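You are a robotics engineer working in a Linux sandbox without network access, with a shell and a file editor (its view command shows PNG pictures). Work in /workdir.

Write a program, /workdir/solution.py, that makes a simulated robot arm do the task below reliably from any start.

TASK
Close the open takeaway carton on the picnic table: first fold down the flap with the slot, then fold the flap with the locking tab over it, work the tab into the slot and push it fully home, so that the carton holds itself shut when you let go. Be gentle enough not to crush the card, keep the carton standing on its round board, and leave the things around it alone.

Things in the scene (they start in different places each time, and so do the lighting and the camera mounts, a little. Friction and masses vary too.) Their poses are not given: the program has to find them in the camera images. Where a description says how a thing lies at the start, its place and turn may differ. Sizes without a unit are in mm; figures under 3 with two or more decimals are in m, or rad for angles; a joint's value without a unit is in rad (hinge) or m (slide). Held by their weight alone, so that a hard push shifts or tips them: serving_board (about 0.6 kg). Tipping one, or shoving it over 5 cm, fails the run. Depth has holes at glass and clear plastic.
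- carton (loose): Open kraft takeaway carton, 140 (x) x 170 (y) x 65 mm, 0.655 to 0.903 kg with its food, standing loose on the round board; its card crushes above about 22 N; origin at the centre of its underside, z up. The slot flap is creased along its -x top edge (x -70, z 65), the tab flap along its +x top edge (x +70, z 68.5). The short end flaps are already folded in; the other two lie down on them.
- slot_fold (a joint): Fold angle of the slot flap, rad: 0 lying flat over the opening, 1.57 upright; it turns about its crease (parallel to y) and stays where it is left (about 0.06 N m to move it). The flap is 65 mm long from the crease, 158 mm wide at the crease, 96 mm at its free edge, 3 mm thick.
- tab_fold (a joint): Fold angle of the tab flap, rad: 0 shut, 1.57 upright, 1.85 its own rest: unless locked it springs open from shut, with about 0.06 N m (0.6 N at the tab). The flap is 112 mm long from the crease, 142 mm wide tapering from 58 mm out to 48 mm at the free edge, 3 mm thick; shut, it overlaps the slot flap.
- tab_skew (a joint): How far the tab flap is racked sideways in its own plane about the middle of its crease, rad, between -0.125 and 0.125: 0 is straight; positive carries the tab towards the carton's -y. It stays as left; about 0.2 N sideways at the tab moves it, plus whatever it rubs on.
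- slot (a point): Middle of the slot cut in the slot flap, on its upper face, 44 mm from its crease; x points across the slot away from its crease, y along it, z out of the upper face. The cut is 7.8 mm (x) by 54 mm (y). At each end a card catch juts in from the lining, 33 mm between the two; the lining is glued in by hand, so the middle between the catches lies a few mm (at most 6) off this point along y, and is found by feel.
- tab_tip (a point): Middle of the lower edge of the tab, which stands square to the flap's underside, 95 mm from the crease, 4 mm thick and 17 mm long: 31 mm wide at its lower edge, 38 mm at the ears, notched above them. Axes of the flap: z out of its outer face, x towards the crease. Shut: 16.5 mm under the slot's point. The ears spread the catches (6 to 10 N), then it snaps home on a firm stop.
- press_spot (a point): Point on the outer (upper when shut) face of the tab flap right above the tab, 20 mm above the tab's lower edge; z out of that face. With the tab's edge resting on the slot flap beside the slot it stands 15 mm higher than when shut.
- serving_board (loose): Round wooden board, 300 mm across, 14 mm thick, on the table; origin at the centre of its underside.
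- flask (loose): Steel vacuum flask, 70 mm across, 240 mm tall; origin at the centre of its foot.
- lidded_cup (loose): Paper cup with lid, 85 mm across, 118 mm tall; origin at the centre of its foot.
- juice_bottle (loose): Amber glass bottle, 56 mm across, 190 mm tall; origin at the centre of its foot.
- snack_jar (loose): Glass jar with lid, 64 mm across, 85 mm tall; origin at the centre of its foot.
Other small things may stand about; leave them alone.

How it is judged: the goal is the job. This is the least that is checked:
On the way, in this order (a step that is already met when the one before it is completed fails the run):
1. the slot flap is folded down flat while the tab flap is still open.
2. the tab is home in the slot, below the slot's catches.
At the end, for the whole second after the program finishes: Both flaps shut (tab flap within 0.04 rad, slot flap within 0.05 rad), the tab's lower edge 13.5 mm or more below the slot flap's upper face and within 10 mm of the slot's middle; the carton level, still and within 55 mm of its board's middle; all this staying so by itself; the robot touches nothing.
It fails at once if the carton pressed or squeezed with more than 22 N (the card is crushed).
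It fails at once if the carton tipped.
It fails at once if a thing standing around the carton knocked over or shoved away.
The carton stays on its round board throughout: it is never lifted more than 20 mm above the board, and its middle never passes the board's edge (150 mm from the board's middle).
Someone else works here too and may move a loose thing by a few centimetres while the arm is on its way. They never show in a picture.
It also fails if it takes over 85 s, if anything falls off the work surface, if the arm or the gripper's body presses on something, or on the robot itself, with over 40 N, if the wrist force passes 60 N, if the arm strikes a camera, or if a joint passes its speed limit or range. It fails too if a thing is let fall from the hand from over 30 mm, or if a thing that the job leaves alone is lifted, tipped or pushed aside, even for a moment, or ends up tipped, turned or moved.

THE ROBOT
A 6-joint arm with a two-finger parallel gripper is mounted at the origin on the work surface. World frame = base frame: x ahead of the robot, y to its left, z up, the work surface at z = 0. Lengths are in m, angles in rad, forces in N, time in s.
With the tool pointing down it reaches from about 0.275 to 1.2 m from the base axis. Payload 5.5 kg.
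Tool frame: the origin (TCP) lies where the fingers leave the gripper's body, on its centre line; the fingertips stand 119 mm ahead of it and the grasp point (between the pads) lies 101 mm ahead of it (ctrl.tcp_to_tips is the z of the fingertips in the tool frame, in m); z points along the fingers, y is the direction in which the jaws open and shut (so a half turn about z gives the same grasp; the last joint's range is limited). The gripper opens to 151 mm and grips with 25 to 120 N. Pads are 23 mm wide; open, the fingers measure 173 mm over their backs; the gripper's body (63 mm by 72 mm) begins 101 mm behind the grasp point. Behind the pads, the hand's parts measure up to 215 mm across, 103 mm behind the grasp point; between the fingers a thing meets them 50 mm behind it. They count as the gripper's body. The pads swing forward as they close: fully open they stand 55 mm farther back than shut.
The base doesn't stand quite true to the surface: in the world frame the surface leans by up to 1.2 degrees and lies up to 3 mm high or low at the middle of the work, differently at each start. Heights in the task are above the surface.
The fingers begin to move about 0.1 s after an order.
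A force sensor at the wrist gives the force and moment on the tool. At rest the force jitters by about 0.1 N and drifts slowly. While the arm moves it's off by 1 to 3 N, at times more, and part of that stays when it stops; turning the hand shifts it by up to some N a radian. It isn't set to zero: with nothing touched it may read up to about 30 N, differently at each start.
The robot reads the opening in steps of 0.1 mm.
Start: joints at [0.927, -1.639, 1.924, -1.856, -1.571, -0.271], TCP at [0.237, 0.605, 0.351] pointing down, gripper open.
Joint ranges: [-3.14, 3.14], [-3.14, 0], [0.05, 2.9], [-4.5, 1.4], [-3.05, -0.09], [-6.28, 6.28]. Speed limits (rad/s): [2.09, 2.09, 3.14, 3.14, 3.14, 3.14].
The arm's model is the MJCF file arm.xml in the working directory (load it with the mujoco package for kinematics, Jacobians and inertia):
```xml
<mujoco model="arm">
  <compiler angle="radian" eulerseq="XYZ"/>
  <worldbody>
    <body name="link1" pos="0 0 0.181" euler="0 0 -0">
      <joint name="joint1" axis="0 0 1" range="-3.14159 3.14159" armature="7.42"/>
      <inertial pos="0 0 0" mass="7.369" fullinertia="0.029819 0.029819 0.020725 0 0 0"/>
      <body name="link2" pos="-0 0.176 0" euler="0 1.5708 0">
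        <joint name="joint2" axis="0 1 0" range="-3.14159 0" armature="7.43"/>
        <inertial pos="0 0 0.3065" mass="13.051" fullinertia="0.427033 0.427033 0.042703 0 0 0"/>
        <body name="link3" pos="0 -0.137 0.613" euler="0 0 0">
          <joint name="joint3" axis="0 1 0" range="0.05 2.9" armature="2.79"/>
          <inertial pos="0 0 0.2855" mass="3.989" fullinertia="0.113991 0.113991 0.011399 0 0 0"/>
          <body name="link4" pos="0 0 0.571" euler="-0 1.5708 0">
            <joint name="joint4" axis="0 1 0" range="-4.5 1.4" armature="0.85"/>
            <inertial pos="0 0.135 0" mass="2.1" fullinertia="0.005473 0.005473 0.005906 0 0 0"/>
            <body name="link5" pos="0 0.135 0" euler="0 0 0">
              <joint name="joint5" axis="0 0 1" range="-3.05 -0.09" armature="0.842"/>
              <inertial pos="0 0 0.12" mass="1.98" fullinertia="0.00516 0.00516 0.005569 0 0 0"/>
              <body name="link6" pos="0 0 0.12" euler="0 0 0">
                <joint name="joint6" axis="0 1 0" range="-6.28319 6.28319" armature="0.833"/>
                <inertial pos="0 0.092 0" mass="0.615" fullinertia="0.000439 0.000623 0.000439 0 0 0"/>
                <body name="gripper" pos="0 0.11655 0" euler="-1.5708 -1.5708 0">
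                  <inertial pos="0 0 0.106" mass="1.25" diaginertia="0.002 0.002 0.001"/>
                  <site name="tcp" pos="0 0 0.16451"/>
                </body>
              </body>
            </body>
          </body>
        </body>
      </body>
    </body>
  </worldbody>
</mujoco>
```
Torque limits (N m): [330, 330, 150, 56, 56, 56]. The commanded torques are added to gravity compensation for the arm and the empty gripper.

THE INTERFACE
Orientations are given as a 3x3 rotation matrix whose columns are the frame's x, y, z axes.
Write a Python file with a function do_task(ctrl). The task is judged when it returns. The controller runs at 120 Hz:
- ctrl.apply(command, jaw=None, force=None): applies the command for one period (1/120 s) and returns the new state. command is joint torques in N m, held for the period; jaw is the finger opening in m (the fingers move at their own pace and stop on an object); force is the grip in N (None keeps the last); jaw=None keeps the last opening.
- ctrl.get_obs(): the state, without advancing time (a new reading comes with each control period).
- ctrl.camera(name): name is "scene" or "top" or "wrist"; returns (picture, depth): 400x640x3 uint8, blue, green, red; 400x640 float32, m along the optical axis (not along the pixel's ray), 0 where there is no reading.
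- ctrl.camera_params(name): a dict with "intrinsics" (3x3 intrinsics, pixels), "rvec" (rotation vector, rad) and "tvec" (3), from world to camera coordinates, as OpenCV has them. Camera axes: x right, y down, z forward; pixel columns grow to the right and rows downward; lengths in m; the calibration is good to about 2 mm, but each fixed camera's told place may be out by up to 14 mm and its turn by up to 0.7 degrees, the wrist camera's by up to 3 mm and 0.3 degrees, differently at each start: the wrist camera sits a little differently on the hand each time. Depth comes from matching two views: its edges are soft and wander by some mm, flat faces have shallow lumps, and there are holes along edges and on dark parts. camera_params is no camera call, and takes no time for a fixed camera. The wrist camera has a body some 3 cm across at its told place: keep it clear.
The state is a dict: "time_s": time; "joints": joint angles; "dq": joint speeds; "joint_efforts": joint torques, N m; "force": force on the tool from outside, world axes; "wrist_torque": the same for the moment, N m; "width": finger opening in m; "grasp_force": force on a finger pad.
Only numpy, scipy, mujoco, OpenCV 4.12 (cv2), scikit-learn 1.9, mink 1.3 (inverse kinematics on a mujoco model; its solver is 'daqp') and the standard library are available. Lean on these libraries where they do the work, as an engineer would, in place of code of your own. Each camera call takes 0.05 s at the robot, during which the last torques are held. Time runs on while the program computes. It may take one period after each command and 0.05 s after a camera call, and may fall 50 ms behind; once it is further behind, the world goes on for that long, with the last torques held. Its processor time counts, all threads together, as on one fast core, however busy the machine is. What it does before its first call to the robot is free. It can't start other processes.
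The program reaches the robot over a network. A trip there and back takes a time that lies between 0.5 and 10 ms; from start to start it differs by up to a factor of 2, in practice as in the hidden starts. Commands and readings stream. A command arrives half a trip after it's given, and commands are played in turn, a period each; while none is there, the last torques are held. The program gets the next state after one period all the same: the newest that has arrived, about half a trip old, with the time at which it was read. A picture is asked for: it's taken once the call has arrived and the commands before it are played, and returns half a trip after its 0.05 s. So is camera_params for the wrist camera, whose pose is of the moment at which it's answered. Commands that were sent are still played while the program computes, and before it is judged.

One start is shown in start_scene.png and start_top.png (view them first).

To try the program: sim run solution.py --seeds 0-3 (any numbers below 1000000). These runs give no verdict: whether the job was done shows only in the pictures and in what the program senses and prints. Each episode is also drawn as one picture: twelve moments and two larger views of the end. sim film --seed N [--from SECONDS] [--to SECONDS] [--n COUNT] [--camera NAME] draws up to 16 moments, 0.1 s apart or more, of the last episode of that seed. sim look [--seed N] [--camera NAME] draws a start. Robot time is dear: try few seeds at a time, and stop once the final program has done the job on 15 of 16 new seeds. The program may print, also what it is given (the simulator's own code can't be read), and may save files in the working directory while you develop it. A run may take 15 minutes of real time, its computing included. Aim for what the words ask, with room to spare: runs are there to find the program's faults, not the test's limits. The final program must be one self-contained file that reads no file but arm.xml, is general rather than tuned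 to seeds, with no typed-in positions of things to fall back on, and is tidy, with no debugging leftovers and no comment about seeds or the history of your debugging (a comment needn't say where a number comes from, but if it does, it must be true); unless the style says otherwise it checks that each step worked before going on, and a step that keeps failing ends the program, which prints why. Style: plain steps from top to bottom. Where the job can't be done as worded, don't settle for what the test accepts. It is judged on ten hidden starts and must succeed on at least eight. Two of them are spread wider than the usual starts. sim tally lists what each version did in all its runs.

View /workdir/start_scene.png

View /workdir/start_top.png

```bash
cd /workdir; ls -la; cat arm.xml | head -5; sim --help; sim run --help; nproc
```

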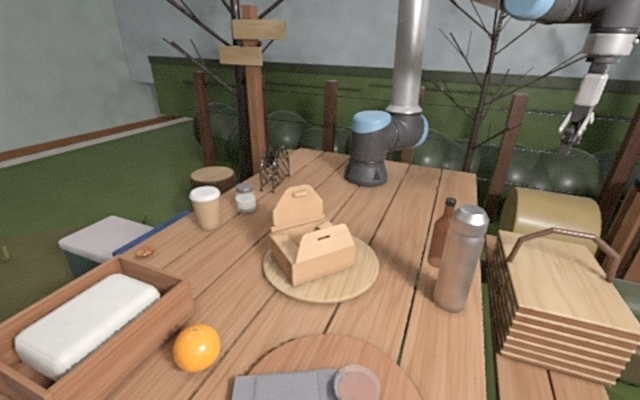

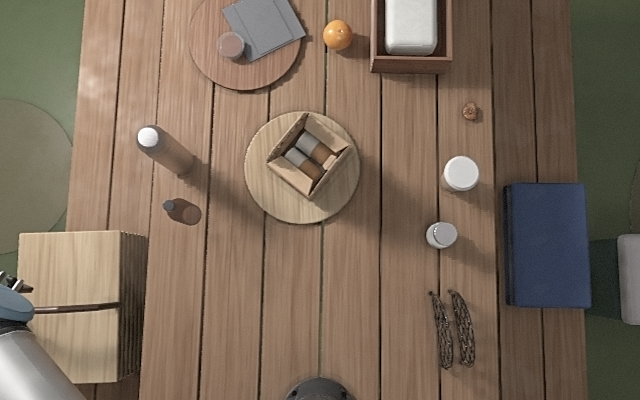

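```text
total 740
drwxr-xr-x  3 agent agent   4096 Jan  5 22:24 .
drwxr-xr-x 23 root  root    4096 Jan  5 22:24 ..
-rw-r--r--  1 agent agent   1917 Jan  1  1970 arm.xml
drwxr-xr-x  2 agent agent   4096 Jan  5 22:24 pics
-rw-r--r--  1 agent agent 394330 Jan  1  1970 start_scene.png
-rw-r--r--  1 agent agent 341258 Jan  1  1970 start_top.png
<mujoco model="arm">
  <compiler angle="radian" eulerseq="XYZ"/>
  <worldbody>
    <body name="link1" pos="0 0 0.181" euler="0 0 -0">
      <joint name="joint1" axis="0 0 1" range="-3.14159 3.14159" armature="7.42"/>
usage: sim [-h] {run,look,film,tally} ...

positional arguments:
  {run,look,film,tally}

options:
  -h, --help            show this help message and exit
usage: sim run [-h] [--seeds SEEDS] [--film] program

positional arguments:
  program

options:
  -h, --help     show this help message and exit
  --seeds SEEDS
  --film
4
```

```bash
cd /workdir; sim look --help; sim film --help; for s in 1 2 3 4 5 6; do sim look --seed $s --camera top; sim look --seed $s --camera scene; done; sim look --seed 1 --camera wrist; ls pics; python -c "import matplotlib; print(matplotlib.__version__)"
```

```text
usage: sim look [-h] [--seed SEED] [--camera CAMERA]

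options:
  -h, --help       show this help message and exit
  --seed SEED
  --camera CAMERA
usage: sim film [-h] [--seed SEED] [--from START] [--to STOP] [--n N]
                [--camera CAMERA]

options:
  -h, --help       show this help message and exit
  --seed SEED
  --from START
  --to STOP
  --n N
  --camera CAMERA
picture: /workdir/pics/look_1.png
picture: /workdir/pics/look_2.png
picture: /workdir/pics/look_3.png
picture: /workdir/pics/look_4.png
picture: /workdir/pics/look_5.png
picture: /workdir/pics/look_6.png
picture: /workdir/pics/look_7.png
picture: /workdir/pics/look_8.png
picture: /workdir/pics/look_9.png
picture: /workdir/pics/look_10.png
picture: /workdir/pics/look_11.png
picture: /workdir/pics/look_12.png
picture: /workdir/pics/look_13.png
look_1.png
look_10.png
look_11.png
look_12.png
look_13.png
look_2.png
look_3.png
look_4.png
look_5.png
look_6.png
look_7.png
look_8.png
look_9.png
Traceback (most recent call last):
  File "<string>", line 1, in <module>
    import matplotlib; print(matplotlib.__version__)
    ^^^^^^^^^^^^^^^^^
ModuleNotFoundError: No module named 'matplotlib'
```

```bash
cd /workdir; python -c "
import cv2,numpy as np
im=[cv2.imread(f'pics/look_{i}.png') for i in range(1,13)]
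print(im[0].shape)
im=[cv2.resize(i,(640,400)) for i in im]
cv2.imwrite('m.png',np.vstack([np.hstack(im[0:6:2]),np.hstack(im[1:6:2]),np.hstack(im[6::2]),np.hstack(im[7::2])]))"
```

View /workdir/m.png

View /workdir/pics/look_13.png

```text
(400, 640, 3)
```

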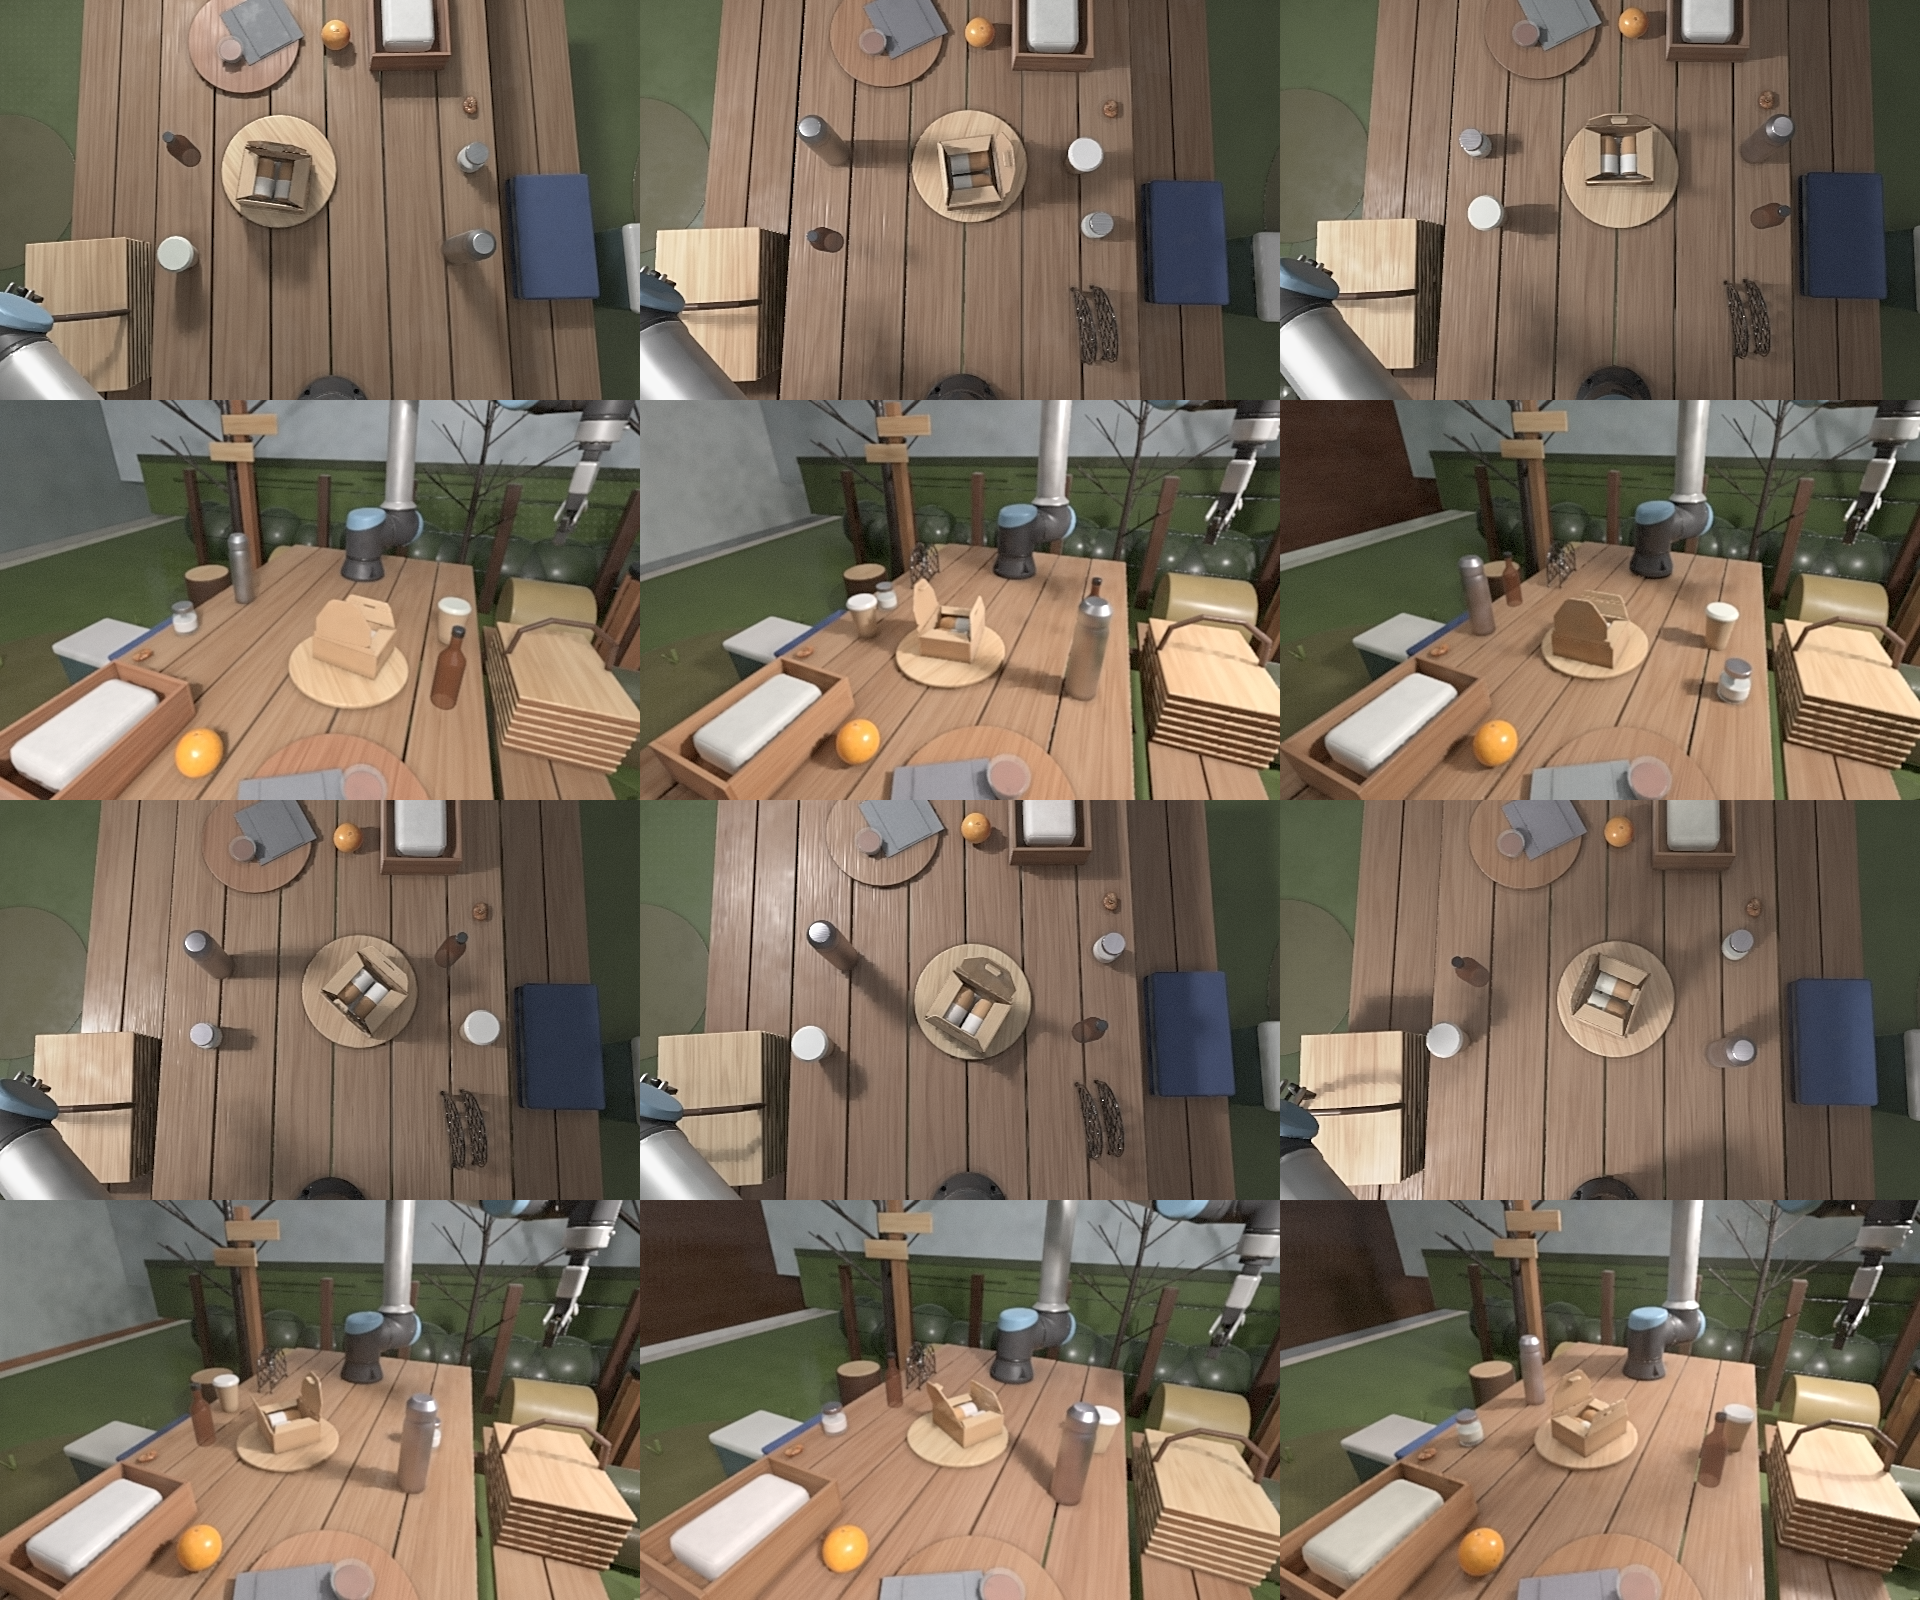

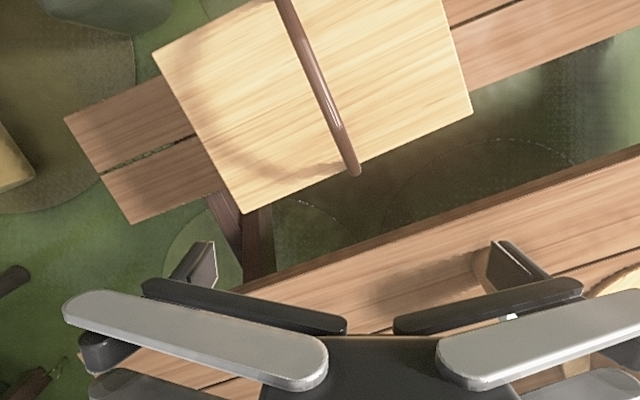

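```bash
cd /workdir; mkdir -p d; cat > p1.py <<'E'
import numpy as np, mujoco, cv2, pickle, time
from scipy.spatial.transform import Rotation as Ro
m=mujoco.MjModel.from_xml_path('arm.xml'); d=mujoco.MjData(m)
def fk(q):
    d.qpos[:]=q; mujoco.mj_kinematics(m,d); mujoco.mj_comPos(m,d)
    J=np.zeros((6,6)); mujoco.mj_jacSite(m,d,J[:3],J[3:],0)
    return d.site_xpos[0].copy(), d.site_xmat[0].reshape(3,3).copy(),J
def ik(p,R,q):
    q=q.copy()
    for i in range(50):
        a,B,J=fk(q); e=np.r_[p-a,Ro.from_matrix(R@B.T).as_rotvec()]
        s=np.linalg.solve(J,e); q+=s*min(1,.3/(abs(s).max()+1e-9))
        if abs(e).max()<1e-7:break
    return q
def do_task(c):
    log=[];pics=[]
    S={'o':c.get_obs()}; S['q']=np.array(S['o']['joints']); S['I']=np.zeros(6)
    print(S['o'],c.tcp_to_tips)
    def step(q,v,a,jaw=None):
        o=S['o']; d.qpos[:]=o['joints']; d.qvel[:]=0; mujoco.mj_forward(m,d); M=np.zeros((6,6))
        for i in range(6): mujoco.mj_mulM(m,d,M[i],np.eye(6)[i])
        e=q-o['joints']; S['I']+=e/120
        tau=M@(a+400*e+36*(v-o['dq'])+1500*S['I'])
        S['o']=c.apply(tau,jaw=jaw); log.append((q,v,a,tau,S['o']))
    def go(q1,T,jaw=None):
        q0=S['q'];n=int(T*120)
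        for i in range(1,n+1):
            s=i/n; step(q0+(q1-q0)*(10*s**3-15*s**4+6*s**5),(q1-q0)*30*s*s*(1-s)**2/T,(q1-q0)*60*s*(1-s)*(1-2*s)/T/T,jaw)
        for i in range(50): step(q1,0*q1,0*q1)
        S['q']=q1
    def snap(n):
        pics.append((n,*c.camera(n),c.camera_params(n),c.get_obs()))
    for n in('top','scene','wrist'): snap(n)
    p,R,_=fk(S['q']); P=pics[-1][3]; Rc=cv2.Rodrigues(np.array(P['rvec']))[0]
    print(p,R,'cam',R.T@(-Rc.T@np.ravel(P['tvec'])-p),R.T@Rc.T,P)
    for k in (0,1):
        P=pics[k][3]; Rc=cv2.Rodrigues(np.array(P['rvec']))[0]; print(-Rc.T@np.ravel(P['tvec']),P)
    def Rz(a): return Ro.from_euler('z',a).as_matrix()@np.diag([1,-1,-1.])
    go(ik(p+[0,0,.12],R,S['q']),1.5,0.)
    print(c.tcp_to_tips,S['o'])
    y0=np.arctan2(R[1,0],R[0,0])
    for pp,a in [((.58,.04,.45),0),((.58,.04,.36),0),((.58,.04,.36),-1.57),((.58,.04,.36),-3.1),((.58,.04,.36),-1.57),((.58,.04,.36),0),((.58,.04,.36),1.57)]:
        go(ik(np.array(pp),Rz(y0+a),S['q']),2); snap('wrist')
    for dp in [(0.01,0,0),(0,0,0),(0,.01,0),(0,0,0),(0,0,.01),(0,0,0)]:
        go(ik(np.array(pp)+dp,Rz(y0+a),S['q']),2)
    snap('scene')
    pickle.dump((log,pics),open('d/p1.pkl','wb'))
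E
time sim run p1.py --seeds 0
```

```text
seed 0: ran (35.37 s, 0.17 s of it while the program computed)
  peaks (forces smoothed over 0.04 s; joint_speed as a share of its limit): {'wrist_N': 1.98, 'joint_speed': 0.52}
  printed:
    {'time_s': 0.0, 'joints': array([ 0.92698601, -1.63833302,  1.92517915, -1.85598796, -1.57079833,
           -0.27103641]), 'dq': array([ 1.16867805e-03, -6.76610479e-04, -2.35903878e-03, -9.76985962e-04,
           -1.94477136e-03, -7.63789547e-05]), 'joint_efforts': array([ 1.38596560e-02, -4.11284981e+01, -4.70353660e+01, -4.52160281e+00,
           -2.81115194e-02,  1.02901101e-02]), 'force': array([  6.17394663,  11.82338445, -19.80142907]), 'wrist_torque': array([ 0.28827382, -0.36410444, -0.12647846]), 'grasp_force': 0.0, 'width': 0.15081} 0.1187
    [0.23648932 0.60499464 0.34978938] [[ 3.64196009e-01  9.31321793e-01 -9.92497148e-04]
     [ 9.31320944e-01 -3.64197097e-01 -1.33170300e-03]
     [-1.60170861e-03 -4.39332461e-04 -9.99998621e-01]] cam [ 0.09465297 -0.02034882 -0.10407673] [[ 5.04616536e-04 -9.37251649e-01 -3.48653253e-01]
     [ 9.99999703e-01  2.69770173e-04  7.22132502e-04]
     [-5.82763630e-04 -3.48653514e-01  9.37251507e-01]] {'intrinsics': array([[342.31584548,   0.        , 318.82185025],
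           [  0.        , 342.31584548, 202.03729925],
           [  0.        ,   0.        ,   1.        ]]), 'rvec': array([-2.74034886,  0.5160779 ,  0.09310513]), 'tvec': array([0.01995176, 0.53840256, 0.68565757])}
    [ 0.35140764 -0.02430751  1.26178029] {'intrinsics': array([[496.030551  ,   0.        , 330.90418626],
           [  0.        , 496.030551  , 207.37350492],
           [  0.        ,   0.        ,   1.        ]]), 'rvec': array([ 2.13410598, -2.16347248,  0.13267786]), 'tvec': array([-0.00736658,  0.51493016,  1.20455816])}
    [1.24596398 0.310745   0.56596507] {'intrinsics': array([[318.25945159,   0.        , 324.01237044],
           [  0.        , 318.25945159, 195.60759892],
           [  0.        ,   0.        ,   1.        ]]), 'rvec': array([ 1.24811625,  1.91301809, -1.12672298]), 'tvec': array([ 0.18507865, -0.09361937,  1.38790722])}
    0.1187 {'time_s': 2.0667, 'joints': array([ 0.92695629, -1.67422083,  1.74377045, -1.63862021, -1.57080375,
           -0.27106456]), 'dq': array([-0.0015792 , -0.00078698,  0.00130938,  0.00082821, -0.00062275,
            0.00085099]), 'joint_efforts': array([-2.65626367e-02, -3.91510683e+01, -4.85529865e+01, -4.46683578e+00,
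           -3.94587452e-02,  2.07699974e-02]), 'force': array([  6.32110062,  11.97794281, -20.29589009]), 'wrist_torque': array([ 0.29553037, -0.35997244, -0.12450887]), 'grasp_force': 0.0, 'width': 0.0}
seed 0 drawn, picture: /workdir/pics/film_1_0.png
1 run

real	0m37.592s
user	0m0.033s
sys	0m0.005s
```

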